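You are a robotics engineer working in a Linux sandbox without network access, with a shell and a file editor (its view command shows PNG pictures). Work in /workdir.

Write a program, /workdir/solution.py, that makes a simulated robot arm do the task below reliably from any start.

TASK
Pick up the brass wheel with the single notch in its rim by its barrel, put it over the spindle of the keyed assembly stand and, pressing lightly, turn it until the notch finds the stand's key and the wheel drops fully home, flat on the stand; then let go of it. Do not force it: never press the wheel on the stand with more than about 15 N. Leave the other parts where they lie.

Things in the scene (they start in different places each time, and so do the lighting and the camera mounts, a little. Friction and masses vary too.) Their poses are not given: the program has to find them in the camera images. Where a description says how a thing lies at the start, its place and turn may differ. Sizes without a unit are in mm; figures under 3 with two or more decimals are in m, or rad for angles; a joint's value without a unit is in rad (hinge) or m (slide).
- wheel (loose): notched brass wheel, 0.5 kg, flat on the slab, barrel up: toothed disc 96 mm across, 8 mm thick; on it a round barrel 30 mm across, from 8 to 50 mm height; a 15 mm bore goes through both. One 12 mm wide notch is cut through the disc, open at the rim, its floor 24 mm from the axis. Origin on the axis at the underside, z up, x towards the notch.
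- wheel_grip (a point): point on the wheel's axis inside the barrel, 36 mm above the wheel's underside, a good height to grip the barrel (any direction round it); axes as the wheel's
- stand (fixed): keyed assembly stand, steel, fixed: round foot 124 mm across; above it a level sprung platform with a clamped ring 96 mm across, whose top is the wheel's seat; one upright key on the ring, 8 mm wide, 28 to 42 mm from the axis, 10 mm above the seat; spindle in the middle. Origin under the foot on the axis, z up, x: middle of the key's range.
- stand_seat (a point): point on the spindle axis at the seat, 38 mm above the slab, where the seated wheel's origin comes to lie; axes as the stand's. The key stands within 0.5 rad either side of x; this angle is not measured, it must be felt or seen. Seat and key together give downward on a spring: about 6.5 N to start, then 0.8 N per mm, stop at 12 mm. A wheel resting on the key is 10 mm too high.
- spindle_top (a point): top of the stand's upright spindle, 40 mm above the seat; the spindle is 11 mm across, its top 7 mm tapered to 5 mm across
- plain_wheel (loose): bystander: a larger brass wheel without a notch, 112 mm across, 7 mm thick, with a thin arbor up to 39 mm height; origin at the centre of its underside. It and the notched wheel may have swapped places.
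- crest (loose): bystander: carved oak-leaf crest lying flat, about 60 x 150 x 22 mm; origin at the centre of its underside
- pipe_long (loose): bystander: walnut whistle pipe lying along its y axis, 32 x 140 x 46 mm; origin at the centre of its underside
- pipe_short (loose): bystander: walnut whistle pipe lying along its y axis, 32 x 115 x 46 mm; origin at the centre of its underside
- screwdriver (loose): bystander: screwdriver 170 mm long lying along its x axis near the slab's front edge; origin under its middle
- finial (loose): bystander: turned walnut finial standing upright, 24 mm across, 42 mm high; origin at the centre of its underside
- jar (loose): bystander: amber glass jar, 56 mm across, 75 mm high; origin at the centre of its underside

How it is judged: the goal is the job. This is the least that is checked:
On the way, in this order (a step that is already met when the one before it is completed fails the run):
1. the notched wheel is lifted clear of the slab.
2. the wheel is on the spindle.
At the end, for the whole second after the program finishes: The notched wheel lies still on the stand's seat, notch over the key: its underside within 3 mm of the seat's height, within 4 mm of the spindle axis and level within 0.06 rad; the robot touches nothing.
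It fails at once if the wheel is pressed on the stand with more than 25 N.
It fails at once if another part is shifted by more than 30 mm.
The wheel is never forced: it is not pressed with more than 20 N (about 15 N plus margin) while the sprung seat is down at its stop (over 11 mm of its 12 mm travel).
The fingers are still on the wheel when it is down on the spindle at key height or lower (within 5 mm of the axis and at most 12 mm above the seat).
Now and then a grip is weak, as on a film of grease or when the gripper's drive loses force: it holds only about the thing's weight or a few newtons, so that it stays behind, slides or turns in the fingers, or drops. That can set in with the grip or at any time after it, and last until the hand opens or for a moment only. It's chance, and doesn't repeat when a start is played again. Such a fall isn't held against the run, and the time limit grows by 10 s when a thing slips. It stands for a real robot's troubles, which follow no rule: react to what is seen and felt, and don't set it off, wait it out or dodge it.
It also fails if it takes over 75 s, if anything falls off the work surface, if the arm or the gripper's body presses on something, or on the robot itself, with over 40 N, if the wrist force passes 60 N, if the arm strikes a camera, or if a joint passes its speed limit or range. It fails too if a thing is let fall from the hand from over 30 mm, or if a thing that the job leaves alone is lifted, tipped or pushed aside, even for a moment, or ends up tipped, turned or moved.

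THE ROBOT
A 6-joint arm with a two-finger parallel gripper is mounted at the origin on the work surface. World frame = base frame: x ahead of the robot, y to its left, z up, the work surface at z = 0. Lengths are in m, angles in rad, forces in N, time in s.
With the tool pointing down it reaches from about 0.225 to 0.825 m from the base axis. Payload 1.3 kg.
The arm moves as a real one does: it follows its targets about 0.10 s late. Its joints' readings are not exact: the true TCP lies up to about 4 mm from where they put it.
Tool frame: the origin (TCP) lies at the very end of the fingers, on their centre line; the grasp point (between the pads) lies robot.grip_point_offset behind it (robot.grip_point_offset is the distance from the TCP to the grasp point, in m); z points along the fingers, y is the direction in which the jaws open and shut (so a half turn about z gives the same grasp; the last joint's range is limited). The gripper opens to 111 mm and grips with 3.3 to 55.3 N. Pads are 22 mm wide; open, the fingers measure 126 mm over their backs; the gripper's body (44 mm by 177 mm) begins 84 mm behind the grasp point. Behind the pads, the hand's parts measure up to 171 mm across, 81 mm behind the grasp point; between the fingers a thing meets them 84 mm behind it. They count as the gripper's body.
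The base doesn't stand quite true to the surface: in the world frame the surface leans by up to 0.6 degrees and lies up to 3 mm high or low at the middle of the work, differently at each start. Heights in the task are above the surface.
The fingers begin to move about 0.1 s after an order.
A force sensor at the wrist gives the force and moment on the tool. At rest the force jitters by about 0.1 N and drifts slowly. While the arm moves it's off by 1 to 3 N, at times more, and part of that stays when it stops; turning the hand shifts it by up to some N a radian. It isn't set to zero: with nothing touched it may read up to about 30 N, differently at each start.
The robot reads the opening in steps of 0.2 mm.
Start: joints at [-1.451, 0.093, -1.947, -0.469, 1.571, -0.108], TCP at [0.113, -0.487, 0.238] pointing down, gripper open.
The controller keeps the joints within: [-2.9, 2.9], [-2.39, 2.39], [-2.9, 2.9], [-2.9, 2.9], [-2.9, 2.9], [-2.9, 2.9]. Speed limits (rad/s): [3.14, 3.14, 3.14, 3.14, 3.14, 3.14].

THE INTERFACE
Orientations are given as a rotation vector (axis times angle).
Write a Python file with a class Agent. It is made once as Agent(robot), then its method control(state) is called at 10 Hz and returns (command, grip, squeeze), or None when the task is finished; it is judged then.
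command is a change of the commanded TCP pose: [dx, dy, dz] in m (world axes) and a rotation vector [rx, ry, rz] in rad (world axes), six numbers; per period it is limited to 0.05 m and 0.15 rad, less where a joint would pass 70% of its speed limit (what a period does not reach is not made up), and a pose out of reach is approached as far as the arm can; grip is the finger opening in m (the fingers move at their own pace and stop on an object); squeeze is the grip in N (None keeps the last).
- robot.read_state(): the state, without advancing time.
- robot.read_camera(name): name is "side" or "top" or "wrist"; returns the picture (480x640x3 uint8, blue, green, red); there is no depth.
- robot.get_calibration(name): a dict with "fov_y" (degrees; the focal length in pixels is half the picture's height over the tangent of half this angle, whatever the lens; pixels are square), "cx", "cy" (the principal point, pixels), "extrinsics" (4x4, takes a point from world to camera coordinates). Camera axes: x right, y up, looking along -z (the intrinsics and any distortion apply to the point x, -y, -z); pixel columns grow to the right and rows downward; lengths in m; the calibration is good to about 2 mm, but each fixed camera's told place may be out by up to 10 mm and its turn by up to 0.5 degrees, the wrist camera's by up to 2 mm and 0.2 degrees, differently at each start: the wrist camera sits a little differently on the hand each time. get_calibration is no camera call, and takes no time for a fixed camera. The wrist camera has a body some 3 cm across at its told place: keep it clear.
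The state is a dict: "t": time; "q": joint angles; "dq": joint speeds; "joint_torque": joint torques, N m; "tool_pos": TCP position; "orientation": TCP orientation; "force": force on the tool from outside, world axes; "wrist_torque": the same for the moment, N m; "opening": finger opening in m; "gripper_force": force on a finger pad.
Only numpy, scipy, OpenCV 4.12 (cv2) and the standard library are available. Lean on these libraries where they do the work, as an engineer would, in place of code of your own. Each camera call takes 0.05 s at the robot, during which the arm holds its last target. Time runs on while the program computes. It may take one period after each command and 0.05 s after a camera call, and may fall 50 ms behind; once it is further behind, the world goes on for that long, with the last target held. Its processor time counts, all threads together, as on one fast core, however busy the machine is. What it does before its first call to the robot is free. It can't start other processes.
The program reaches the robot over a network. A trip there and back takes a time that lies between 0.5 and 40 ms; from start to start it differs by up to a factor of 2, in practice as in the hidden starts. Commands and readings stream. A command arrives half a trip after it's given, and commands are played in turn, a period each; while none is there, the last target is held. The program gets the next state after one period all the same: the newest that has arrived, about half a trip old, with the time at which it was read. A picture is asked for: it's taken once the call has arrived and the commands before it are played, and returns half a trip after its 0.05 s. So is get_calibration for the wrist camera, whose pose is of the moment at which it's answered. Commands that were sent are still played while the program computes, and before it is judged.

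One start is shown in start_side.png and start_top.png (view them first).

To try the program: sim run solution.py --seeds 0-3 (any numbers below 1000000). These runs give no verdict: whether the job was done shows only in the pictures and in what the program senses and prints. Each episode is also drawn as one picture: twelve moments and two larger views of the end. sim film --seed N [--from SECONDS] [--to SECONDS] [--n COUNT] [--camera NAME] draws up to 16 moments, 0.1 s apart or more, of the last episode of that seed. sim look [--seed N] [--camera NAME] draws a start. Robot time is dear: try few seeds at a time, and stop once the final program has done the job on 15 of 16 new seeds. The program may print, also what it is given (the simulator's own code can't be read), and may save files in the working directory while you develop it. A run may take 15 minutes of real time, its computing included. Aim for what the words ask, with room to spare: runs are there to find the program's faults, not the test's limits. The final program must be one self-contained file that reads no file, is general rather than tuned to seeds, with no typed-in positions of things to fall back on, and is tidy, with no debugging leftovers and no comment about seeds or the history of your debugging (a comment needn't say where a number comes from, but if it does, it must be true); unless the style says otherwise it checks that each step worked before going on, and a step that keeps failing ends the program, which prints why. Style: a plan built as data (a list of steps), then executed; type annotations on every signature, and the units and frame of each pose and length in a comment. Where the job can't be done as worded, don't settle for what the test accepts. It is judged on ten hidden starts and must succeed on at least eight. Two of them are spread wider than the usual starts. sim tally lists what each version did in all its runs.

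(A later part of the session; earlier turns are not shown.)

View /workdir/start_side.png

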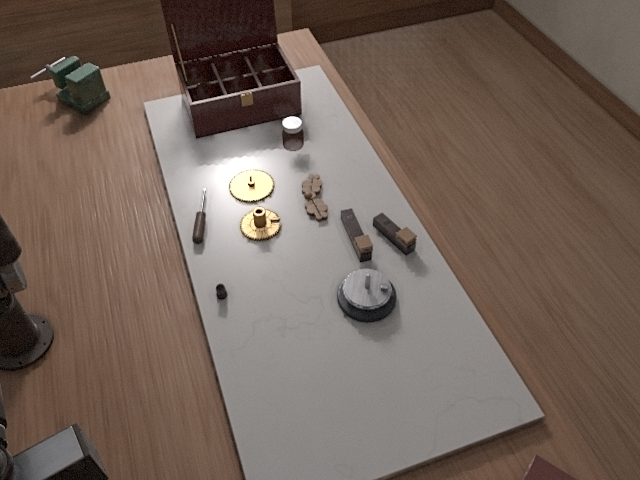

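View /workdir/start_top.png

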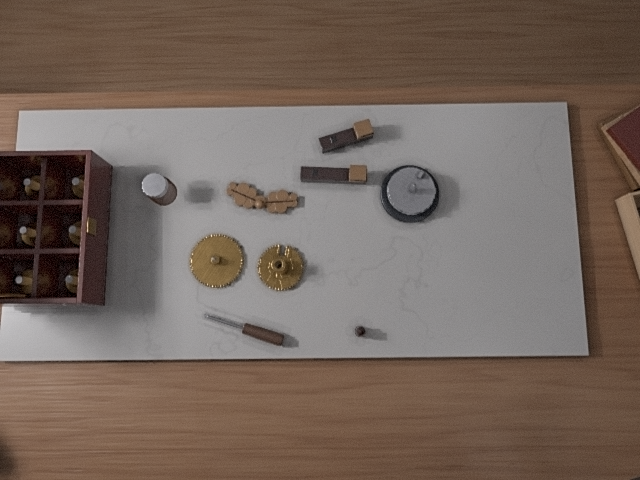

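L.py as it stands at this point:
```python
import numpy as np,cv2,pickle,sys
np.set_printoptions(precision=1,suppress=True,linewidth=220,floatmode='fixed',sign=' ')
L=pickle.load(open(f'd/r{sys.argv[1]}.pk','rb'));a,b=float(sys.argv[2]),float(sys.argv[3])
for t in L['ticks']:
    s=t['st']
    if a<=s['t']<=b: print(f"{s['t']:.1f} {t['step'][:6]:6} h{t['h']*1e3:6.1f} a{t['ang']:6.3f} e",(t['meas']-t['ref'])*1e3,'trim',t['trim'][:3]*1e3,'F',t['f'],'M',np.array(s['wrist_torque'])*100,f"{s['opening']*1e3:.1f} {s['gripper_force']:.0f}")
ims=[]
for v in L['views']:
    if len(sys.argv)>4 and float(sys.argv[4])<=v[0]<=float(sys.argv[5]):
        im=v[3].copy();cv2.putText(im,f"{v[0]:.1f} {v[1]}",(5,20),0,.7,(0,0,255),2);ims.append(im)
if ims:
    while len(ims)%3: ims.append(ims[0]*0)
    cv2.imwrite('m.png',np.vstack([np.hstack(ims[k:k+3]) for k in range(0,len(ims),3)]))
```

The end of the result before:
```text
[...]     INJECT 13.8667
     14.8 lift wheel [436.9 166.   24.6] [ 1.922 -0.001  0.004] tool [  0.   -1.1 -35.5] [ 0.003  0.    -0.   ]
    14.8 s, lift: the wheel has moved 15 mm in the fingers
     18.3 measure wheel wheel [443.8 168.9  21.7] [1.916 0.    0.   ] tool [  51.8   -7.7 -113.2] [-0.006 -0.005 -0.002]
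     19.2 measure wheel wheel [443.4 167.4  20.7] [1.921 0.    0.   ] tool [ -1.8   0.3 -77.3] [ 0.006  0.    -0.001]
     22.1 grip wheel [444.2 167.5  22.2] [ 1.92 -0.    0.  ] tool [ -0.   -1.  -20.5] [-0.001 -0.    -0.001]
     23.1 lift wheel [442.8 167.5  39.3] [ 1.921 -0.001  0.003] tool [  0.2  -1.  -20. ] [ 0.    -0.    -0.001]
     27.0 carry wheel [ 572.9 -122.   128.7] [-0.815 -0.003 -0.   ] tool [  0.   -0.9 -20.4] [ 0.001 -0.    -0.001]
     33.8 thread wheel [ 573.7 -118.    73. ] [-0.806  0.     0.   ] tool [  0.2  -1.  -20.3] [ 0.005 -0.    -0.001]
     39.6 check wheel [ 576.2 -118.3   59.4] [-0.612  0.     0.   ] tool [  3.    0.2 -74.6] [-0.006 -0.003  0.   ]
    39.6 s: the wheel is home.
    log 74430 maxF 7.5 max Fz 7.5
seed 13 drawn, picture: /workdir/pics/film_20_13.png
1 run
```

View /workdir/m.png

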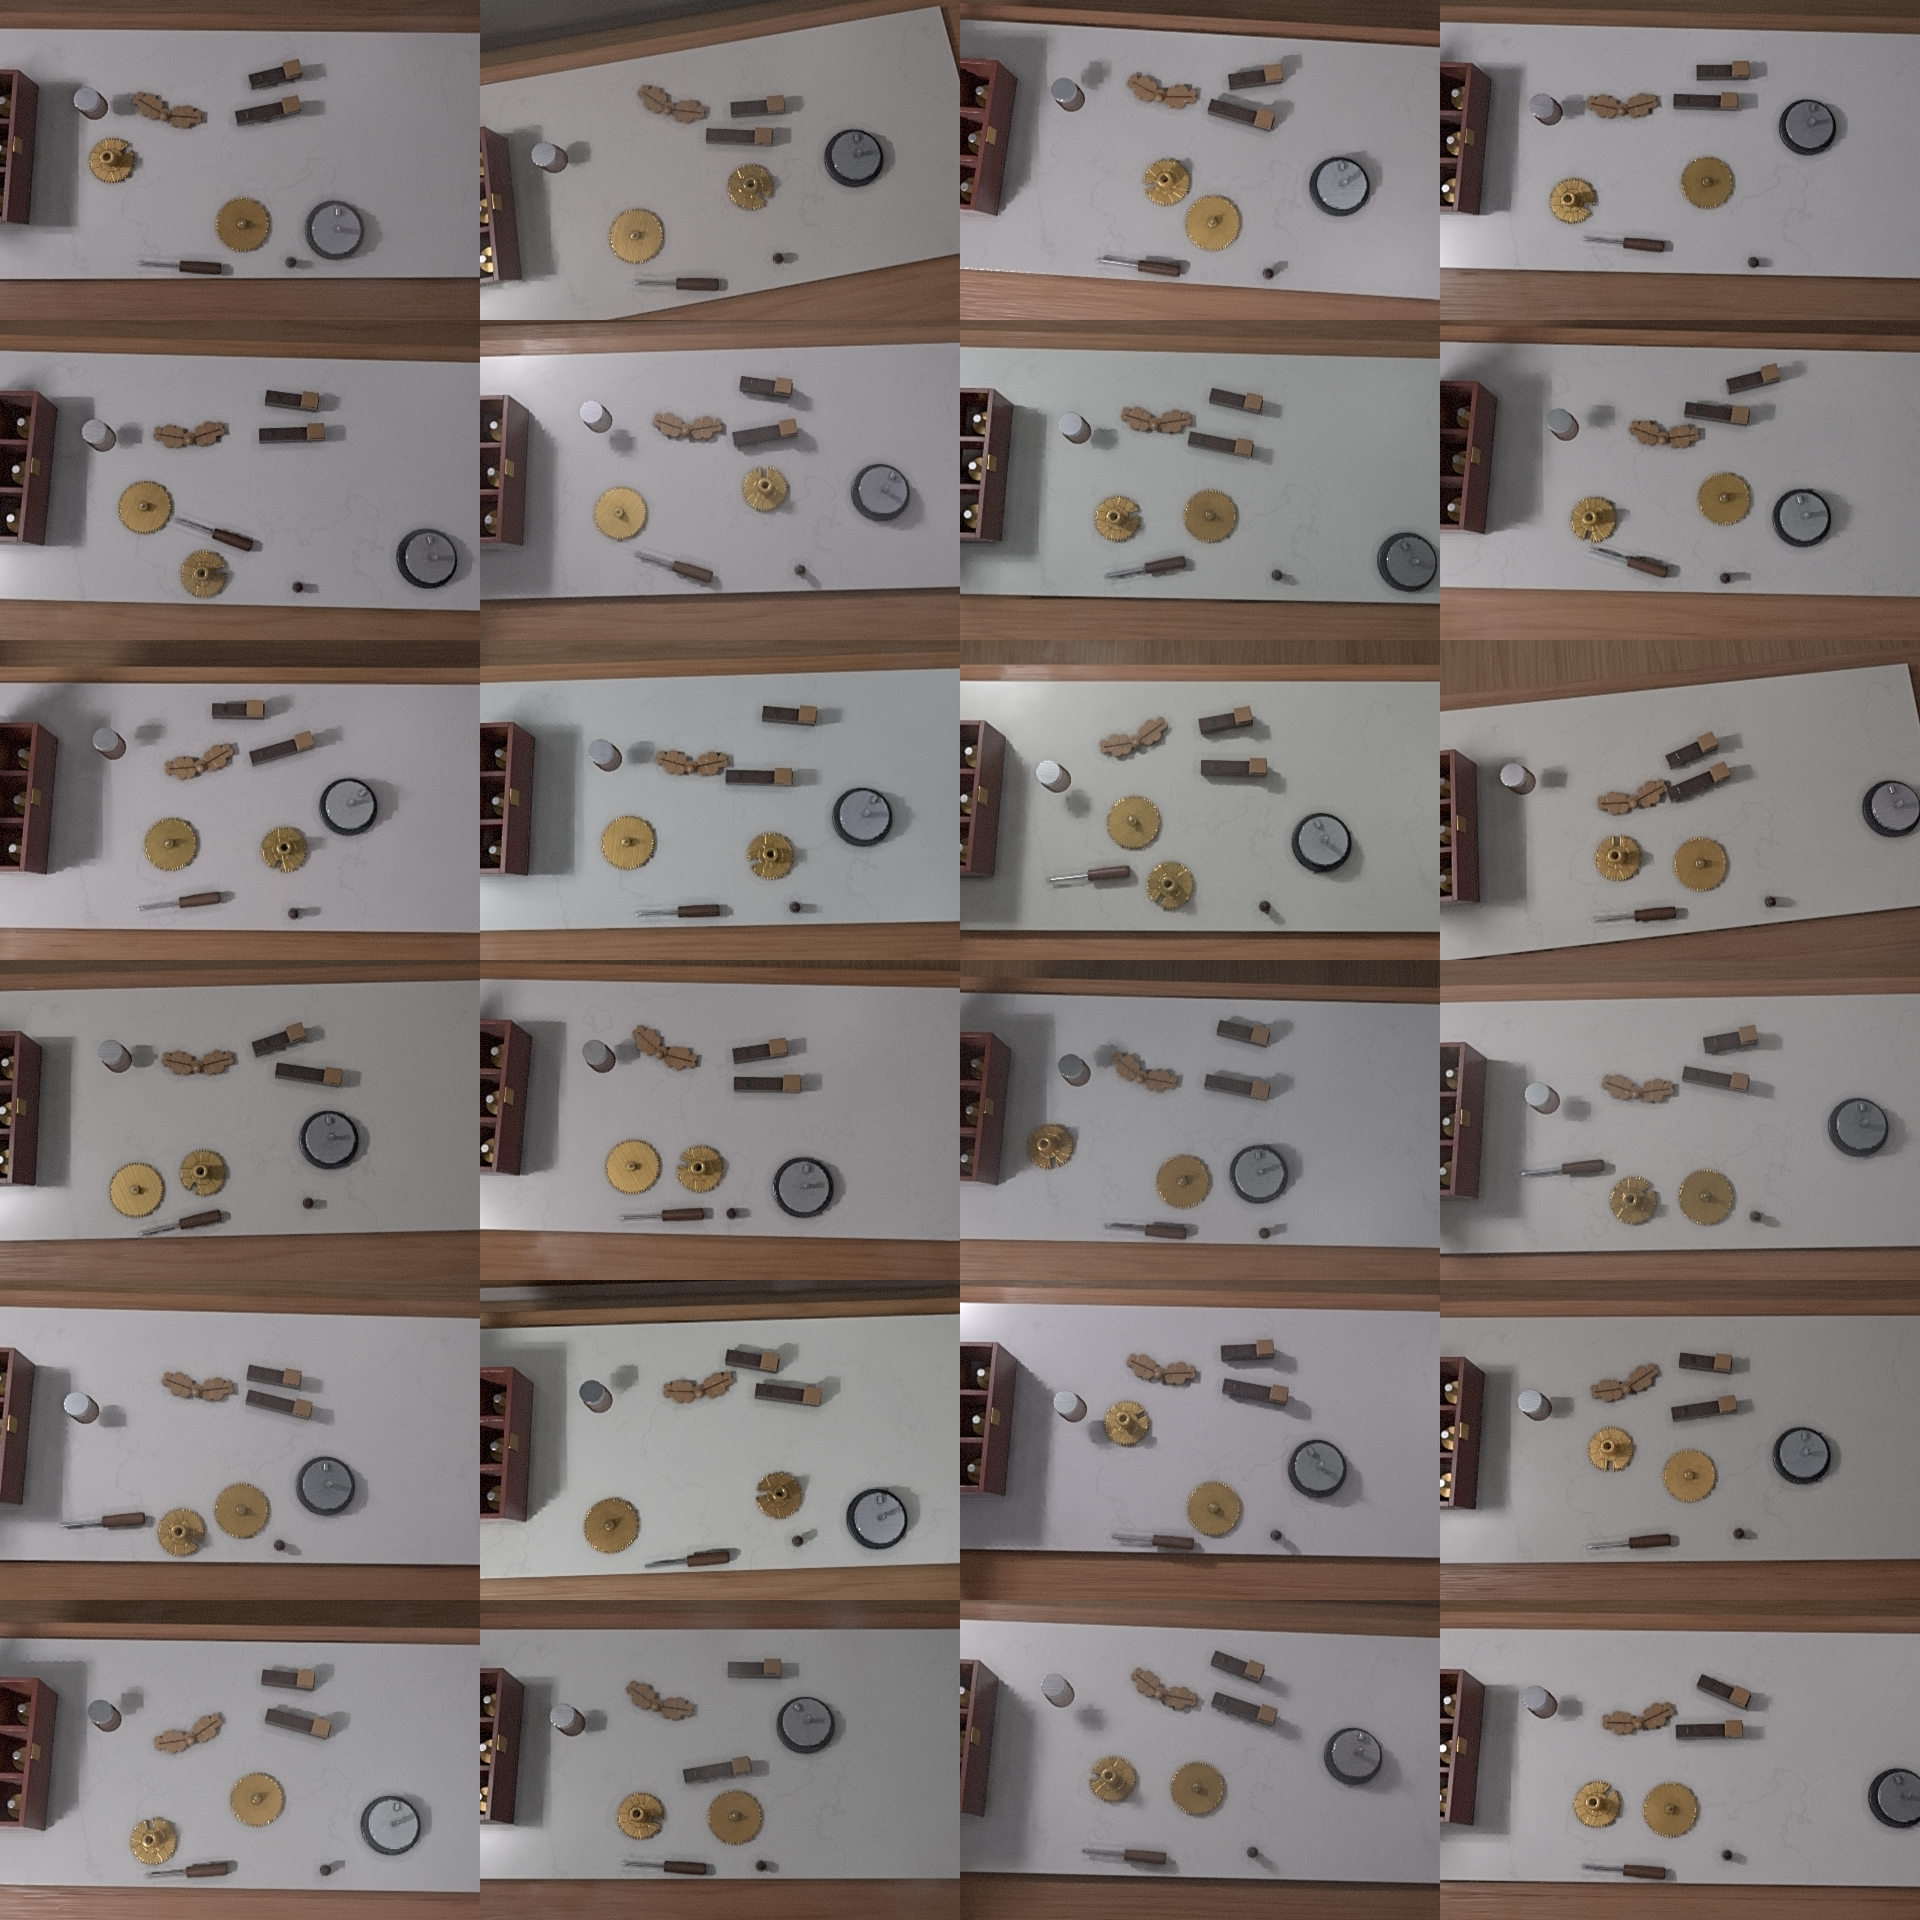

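```bash
cd /workdir; python3 L.py 57168 29.7 33.6 | cut -c1-160 | awk 'NR%2'; echo; python3 L.py 74430 14.5 17 | cut -c1-160; echo;  python3 L.py 98790 9.7 11 | cut -c1-160; python3 L.py 74430 27 30.5 | cut -c1-160 | awk 'NR%2'
```

```text
29.8 grip   h   5.8 a-0.197 e [-0.6 -0.8 -0.5  1.7 -0.1  0.8] trim [ -2.8   4.1 -10.7] F [-0.9  0.3  0.8] M [ -1.6  46.2 -26.4] 29.5 50
29.9 lift   h   6.0 a-0.190 e [ -0.6  -0.6  -1.8   2.2 -10.1   4.1] trim [ -2.8   4.1 -10.7] F [-0.7  0.7  0.7] M [ -4.1  45.6 -28.6] 29.5 50
30.3 lift   h   5.7 a-0.190 e [ -1.3   0.7  -9.7   0.7 -56.3  18.7] trim [ -2.8   4.1 -10.7] F [ 1.6 -1.2  2.1] M [-43.9  -6.5 -29.6] 29.5 50
30.5 lift   h   6.8 a-0.199 e [ -1.5   2.1 -16.0  -9.5 -55.1  32.5] trim [ -2.8   4.1 -10.7] F [ 1.9 -1.5  0.2] M [-59.8 -28.1 -32.2] 29.5 50
30.7 lift   h  10.2 a-0.197 e [ -2.1   2.1 -13.9  -7.4  -4.0  20.4] trim [ -2.8   4.1 -10.7] F [ 7.1 -5.1 -7.7] M [-133.3 -120.9  -31.9] 29.5 50
30.9 lift   h  11.9 a-0.196 e [ -2.1   2.1 -12.2  -6.8  12.1  16.6] trim [ -2.8   4.1 -10.7] F [ 7.0 -5.0 -7.6] M [-134.9 -127.4  -29.5] 29.5 50
31.1 lift   h  12.0 a-0.196 e [ -2.1   2.1 -12.1  -6.8  12.7  16.4] trim [ -2.8   4.1 -10.7] F [ 7.0 -5.0 -7.4] M [-134.5 -126.1  -29.0] 29.5 50
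31.3 lift   h  12.0 a-0.196 e [ -2.1   2.1 -12.1  -6.8  12.7  16.4] trim [ -2.8   4.1 -10.7] F [ 6.9 -5.0 -7.4] M [-133.8 -126.4  -29.1] 29.5 50
31.5 lift   h  12.0 a-0.196 e [ -2.1   2.1 -12.1  -6.8  12.7  16.4] trim [ -2.8   4.1 -10.7] F [ 7.0 -5.0 -7.5] M [-133.9 -127.0  -29.7] 29.5 50
31.7 lift   h  12.0 a-0.196 e [ -2.1   2.1 -12.1  -6.8  12.7  16.4] trim [ -2.8   4.1 -10.7] F [ 7.0 -5.0 -7.4] M [-133.3 -126.9  -29.1] 29.5 50
31.9 lift   h  12.0 a-0.196 e [ -2.1   2.1 -12.1  -6.8  12.7  16.4] trim [ -2.8   4.1 -10.7] F [ 6.9 -4.9 -7.4] M [-133.9 -127.2  -29.0] 29.5 50
32.1 lift   h  12.0 a-0.196 e [ -2.1   2.1 -12.1  -6.8  12.7  16.4] trim [ -2.8   4.1 -10.7] F [ 7.0 -4.9 -7.4] M [-134.2 -126.5  -29.2] 29.5 50
32.3 lift   h  12.0 a-0.196 e [ -2.1   2.1 -12.1  -6.8  12.7  16.4] trim [ -2.8   4.1 -10.7] F [ 6.9 -5.0 -7.4] M [-134.0 -126.4  -29.2] 29.5 50
32.5 lift   h  12.0 a-0.196 e [ -2.1   2.1 -12.1  -6.8  12.7  16.4] trim [ -2.8   4.1 -10.7] F [ 7.0 -4.9 -7.5] M [-134.6 -127.0  -29.8] 29.5 50
32.7 carry  h  11.1 a-0.200 e [ -2.1   2.1 -19.1  -7.5  12.7  16.4] trim [ -2.8   4.1 -10.7] F [ 6.9 -5.0 -7.5] M [-133.8 -126.8  -28.9] 29.5 50
33.1 carry  h  15.2 a-0.200 e [ -2.0   2.1 -45.8 -10.3  16.3  17.3] trim [ -2.8   4.1 -10.7] F [  9.4  -6.9 -10.0] M [-175.3 -184.1  -30.0] 29.5 50
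33.3 carry  h  41.3 a-0.198 e [ -4.5   3.8 -26.8  -7.1  25.7  16.9] trim [ -2.8   4.1 -10.7] F [-0.7  0.5 -4.5] M [-22.3  27.1 -27.1] 29.5 50
33.5 carry  h  58.8 a-0.194 e [-3.1  1.6 -9.2  4.5 15.2  5.5] trim [-1.6  3.2 -6.6] F [ 0.2 -0.0 -5.4] M [-29.2  20.3 -28.5] 29.5 50

14.6 lift   h -22.7 a 2.528 e [-3.2 -1.2 -3.3 -1.1 -1.3  9.7] trim [-2.7  4.0 -4.8] F [-0.0 -0.1 -6.0] M [-7.3 -1.9 23.0] 29.5 50
14.7 lift   h -21.7 a 2.528 e [-2.0 -0.9 -2.2 -1.2 -1.0  6.6] trim [-2.7  4.0 -4.8] F [ 0.1 -0.1 -5.7] M [-6.5 -6.2 22.4] 29.5 50
14.8 lift   h -35.0 a 2.533 e [-1.2 -0.7 -1.4 -1.2 -0.8  4.3] trim [-2.7  4.0 -4.8] F [ 0.0 -0.1 -5.5] M [-6.5 -5.1 22.9] 29.5 50
15.0 let go h -34.6 a 2.533 e [-0.6 -0.5  0.3 -1.2 -0.6  2.5] trim [-2.7  4.0 -4.8] F [-0.2 -0.1 -5.6] M [-7.3 -4.3 22.1] 29.5 50
15.1 let go h -34.5 a 2.533 e [-0.5 -0.5  1.4 -1.2 -0.7  2.3] trim [-2.7  4.0 -4.8] F [-0.1  0.0 -5.6] M [-7.1 -4.2 21.0] 29.5 50
15.2 let go h -34.0 a 2.533 e [ 0.2 -0.3  2.9 -1.2 -0.3 -0.8] trim [-2.7  4.0 -4.8] F [-0.2  0.0 -5.6] M [-7.7 -1.2 22.9] 29.5 50
15.3 let go h -33.2 a 2.533 e [ 1.2 -0.1  4.6 -1.2  0.2 -5.5] trim [-2.7  4.0 -4.8] F [-0.1 -0.2 -5.5] M [-7.2 -3.3 22.7] 29.5 50
15.4 let go h -32.9 a 2.533 e [ 2.1  0.2  5.9 -1.3  0.5 -9.2] trim [-2.7  4.0 -4.8] F [ 0.3  0.2 -5.1] M [-6.0 -6.5 22.7] 29.5 50
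15.5 let go h -34.7 a 2.533 e [ 2.0  0.1  5.2 -1.5  0.5 -7.2] trim [-2.7  4.0 -4.8] F [-0.3 -0.1 -5.9] M [-8.8  0.3 21.3] 29.5 50
15.6 let go h -36.3 a 2.533 e [ 2.3  0.2  4.6 -1.4  0.1 -6.8] trim [-2.7  4.0 -4.8] F [-0.1 -0.3 -5.6] M [-6.0 -3.3 21.9] 29.5 50
15.7 let go h -37.4 a 2.533 e [ 2.7  0.2  4.4 -1.5  0.6 -6.9] trim [-2.7  4.0 -4.8] F [-0.8 -0.3 -2.7] M [-18.6  32.0  21.0] 29.5 50
15.8 let go h -37.4 a 2.533 e [  3.9   0.5   5.4  -1.5   1.1 -11.0] trim [-2.7  4.0 -4.8] F [-1.6 -0.5  2.6] M [-26.2  63.8  21.6] 29.5 50
15.9 let go h -37.5 a 2.531 e [  4.8   0.6   5.4  -2.6   2.1 -14.2] trim [-2.7  4.0 -4.8] F [-2.4 -0.5  8.4] M [-37.9 103.7  21.0] 29.5 50
16.0 let go h -37.5 a 2.530 e [  5.6   0.7   5.4  -3.8   3.0 -17.2] trim [-2.7  4.0 -4.8] F [-2.3 -0.4 10.8] M [-40.3 115.1  20.4] 29.5 50
16.1 let go h -40.4 a 2.529 e [ 3.3  0.2  2.5 -4.6  0.9 -9.3] trim [-2.7  4.0 -4.8] F [-0.6 -0.3 -1.0] M [-11.7   3.9  22.2] 36.9 0
16.2 let go h -40.9 a 2.530 e [ 2.9 -0.1  2.0 -4.4  1.9 -8.5] trim [-2.7  4.0 -4.8] F [ 0.0 -0.2 -0.2] M [-8.6 -3.8 21.9] 51.8 0
16.3 let go h -41.6 a 2.531 e [ 2.0  0.1  1.2 -3.5 -0.1 -6.5] trim [-2.7  4.0 -4.8] F [-0.2 -0.1 -0.2] M [-8.4 -2.7 22.2] 67.5 0
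16.4 let go h -42.2 a 2.531 e [ 1.3 -0.0  0.7 -2.9 -0.5 -4.2] trim [-2.7  4.0 -4.8] F [-0.1 -0.1  0.0] M [-9.5 -3.5 22.0] 74.0 0
16.5 let go h -42.5 a 2.532 e [ 0.8 -0.1  0.3 -2.5 -0.7 -2.7] trim [-2.7  4.0 -4.8] F [-0.0  0.1 -0.1] M [-8.5 -4.2 22.0] 74.9 0
16.6 let go h -42.7 a 2.532 e [ 0.5 -0.2  0.1 -2.2 -0.8 -1.7] trim [-2.7  4.0 -4.8] F [ 0.1 -0.1 -0.1] M [-8.8 -2.7 22.5] 74.9 0
16.7 let go h -42.8 a 2.532 e [ 0.4 -0.2 -4.0 -2.0 -0.9 -1.2] trim [-2.8  4.0 -4.8] F [ 0.2 -0.0 -0.1] M [-8.0 -3.8 23.0] 74.9 0
16.8 let go h -43.2 a 2.532 e [ -0.1  -0.3 -14.6  -1.8  -1.2   1.3] trim [-2.8  4.0 -4.8] F [ 0.2  0.0  0.1] M [-7.6 -4.6 22.6] 74.9 0
16.9 let go h -43.7 a 2.532 e [ -3.6  -1.3 -28.3  -1.7  -2.4  14.6] trim [-2.8  4.0 -4.8] F [ 0.3 -0.5 -0.9] M [-9.0 -1.2 22.4] 74.9 0

9.7 grip   h -41.6 a 0.320 e [ 0.1  0.4 -0.2 -0.5 -0.0  1.4] trim [  0.8   4.7 -10.3] F [ 0.4 -0.0 -0.2] M [13.5 -7.4  4.0] 29.5 50
9.8 lift   h -40.1 a 0.320 e [ 0.1  0.4 -1.5 -0.4 -0.0  1.2] trim [  0.8   4.7 -10.3] F [ 0.5 -0.1 -0.2] M [12.5 -7.9  2.8] 29.5 50
10.1 lift   h -40.1 a 0.320 e [ 0.1  0.3 -4.8 -0.6 -0.0  1.1] trim [  0.8   4.7 -10.3] F [ 0.3  0.1 -0.1] M [13.1 -6.4  3.1] 29.7 32
10.2 lift   h -40.1 a 0.320 e [-0.1  0.2 -9.1 -0.4  1.3  0.5] trim [  0.8   4.7 -10.3] F [ 1.8 -0.0  1.1] M [  6.9 -30.1   2.9] 29.7 32
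10.3 lift   h -39.8 a 0.318 e [ -3.4   0.7 -13.2  -2.4  12.1  -2.2] trim [  0.8   4.7 -10.3] F [ 0.8  0.2 -3.5] M [ 9.0 -4.4  2.2] 29.7 32
10.4 lift   h -35.9 a 0.317 e [ -4.4   0.7 -12.6  -3.5  12.9  -3.2] trim [  0.8   4.7 -10.3] F [ 0.1  0.0 -3.7] M [ 4.4 -5.4  3.8] 29.5 50
10.5 lift   h -31.9 a 0.317 e [-5.6  0.9 -9.8 -2.7 14.3 -3.9] trim [  0.8   4.7 -10.3] F [-0.3  0.5 -4.6] M [ 4.5  8.3  3.5] 29.5 50
10.6 lift   h -26.4 a 0.318 e [-2.9  0.2 -4.3 -2.2  6.2 -2.6] trim [  0.8   4.7 -10.3] F [ 0.7 -0.1 -3.7] M [ 1.1 -2.6  3.0] 29.5 50
10.7 lift   h -23.9 a 0.318 e [-1.8  0.1 -1.8 -1.7  3.6 -1.5] trim [  0.8   4.7 -10.3] F [ 0.1 -0.0 -3.8] M [ 2.9  1.5  3.7] 29.5 50
10.8 carry  h -26.8 a 0.325 e [-1.3  0.0 -5.2 -1.2  2.8 -1.1] trim [  0.8   4.7 -10.3] F [ 0.1 -0.1 -4.2] M [ 2.2  1.9  3.7] 29.5 50
27.2 carry  h  65.7 a-0.206 e [-0.8 -3.2  2.6 -6.4  3.7 -0.5] trim [-2.4  5.7 -5.3] F [-4.4 -0.7 -5.2] M [ 11.0   5.9 -24.0] 29.5 50
27.4 carry  h  65.2 a-0.194 e [ 2.7  2.9 10.6  5.4 -1.0  5.5] trim [-2.8  5.3 -5.5] F [-4.6 -0.4 -5.2] M [ 12.2  11.5 -24.0] 29.5 50
27.6 carry  h  55.0 a-0.189 e [  1.9   5.9   5.0  10.8   1.0   2.3] trim [-3.8  3.7 -6.2] F [-4.1 -0.6 -5.8] M [ 21.2   7.8 -24.6] 29.5 50
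27.8 carry  h  48.7 a-0.200 e [-0.9 -0.7 -1.3  0.3  1.0 -3.0] trim [-3.5  3.4 -5.7] F [-4.3 -0.8 -5.9] M [  9.9   7.7 -24.1] 29.5 50
28.0 carry  h  49.1 a-0.206 e [-1.1 -4.0 -0.9 -5.6 -0.3 -1.1] trim [-3.2  4.4 -5.4] F [-4.3 -0.7 -5.5] M [ 11.0   9.9 -23.5] 29.5 50
28.2 carry  h  49.2 a-0.205 e [-1.0 -3.6 -0.8 -4.7 -1.8 -2.9] trim [-2.9  5.6 -5.2] F [-4.9 -1.0 -5.6] M [ 10.6   9.5 -23.0] 29.5 50
28.4 carry  h  49.0 a-0.198 e [-0.2  1.2 -1.0  1.6  1.9  1.1] trim [-2.8  5.7 -4.9] F [-4.5 -0.8 -5.6] M [ 10.0   6.5 -24.1] 29.5 50
28.6 carry  h  48.8 a-0.194 e [ 0.0  3.9 -1.2  6.0  2.8 -0.0] trim [-2.8  4.6 -4.5] F [-4.4 -0.5 -5.3] M [ 10.4   7.6 -24.4] 29.5 50
28.8 carry  h  48.8 a-0.193 e [ 0.1  4.5 -1.2  7.3  2.6 -0.6] trim [-2.8  3.2 -4.1] F [-4.3 -0.8 -5.6] M [ 11.1   9.0 -23.3] 29.5 50
29.0 carry  h  48.8 a-0.199 e [-0.9 -0.1 -1.3  0.7  0.8 -3.9] trim [-2.7  2.7 -3.7] F [-4.4 -0.6 -5.6] M [  9.8   7.1 -24.2] 29.5 50
29.2 carry  h  49.2 a-0.206 e [-1.3 -4.5 -0.8 -6.3 -0.4 -4.4] trim [-2.2  3.8 -3.4] F [-4.5 -0.6 -5.6] M [ 10.0   8.8 -23.9] 29.5 50
29.4 carry  h  49.7 a-0.208 e [-0.7 -4.5 -0.3 -7.6  0.7  0.0] trim [-2.0  5.2 -3.4] F [-4.5 -0.8 -5.8] M [  9.9   9.0 -23.0] 29.5 50
29.6 carry  h  49.8 a-0.200 e [ 0.3  0.2 -0.2 -0.0  1.0  0.5] trim [-2.0  5.7 -3.3] F [-4.7 -0.9 -5.4] M [ 11.2   9.1 -23.6] 29.5 50
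29.8 carry  h  51.1 a-0.193 e [ 1.6  5.1  1.1  7.3  0.8  5.0] trim [-2.4  4.3 -3.6] F [-4.6 -0.5 -5.3] M [ 10.7  10.8 -22.8] 29.5 50
30.0 thread h  51.1 a-0.193 e [ 1.2  3.9  2.1  6.9 -1.5  1.0] trim [-2.9  2.8 -3.9] F [-0.2  0.1  0.1] M [ 12.5  12.5 -23.5] 29.5 50
30.2 thread h  51.2 a-0.205 e [-0.1 -3.3  4.2 -4.9 -3.2 -0.3] trim [-2.9  3.3 -4.4] F [-0.1 -0.3 -0.3] M [ 11.2  12.5 -23.4] 29.5 50
30.4 thread h  52.5 a-0.209 e [  0.9  -7.1   7.5  -9.2 -12.2   0.5] trim [-3.1  5.2 -5.9] F [ 0.1 -0.6 -0.2] M [ 12.2  12.0 -23.9] 29.5 50
```

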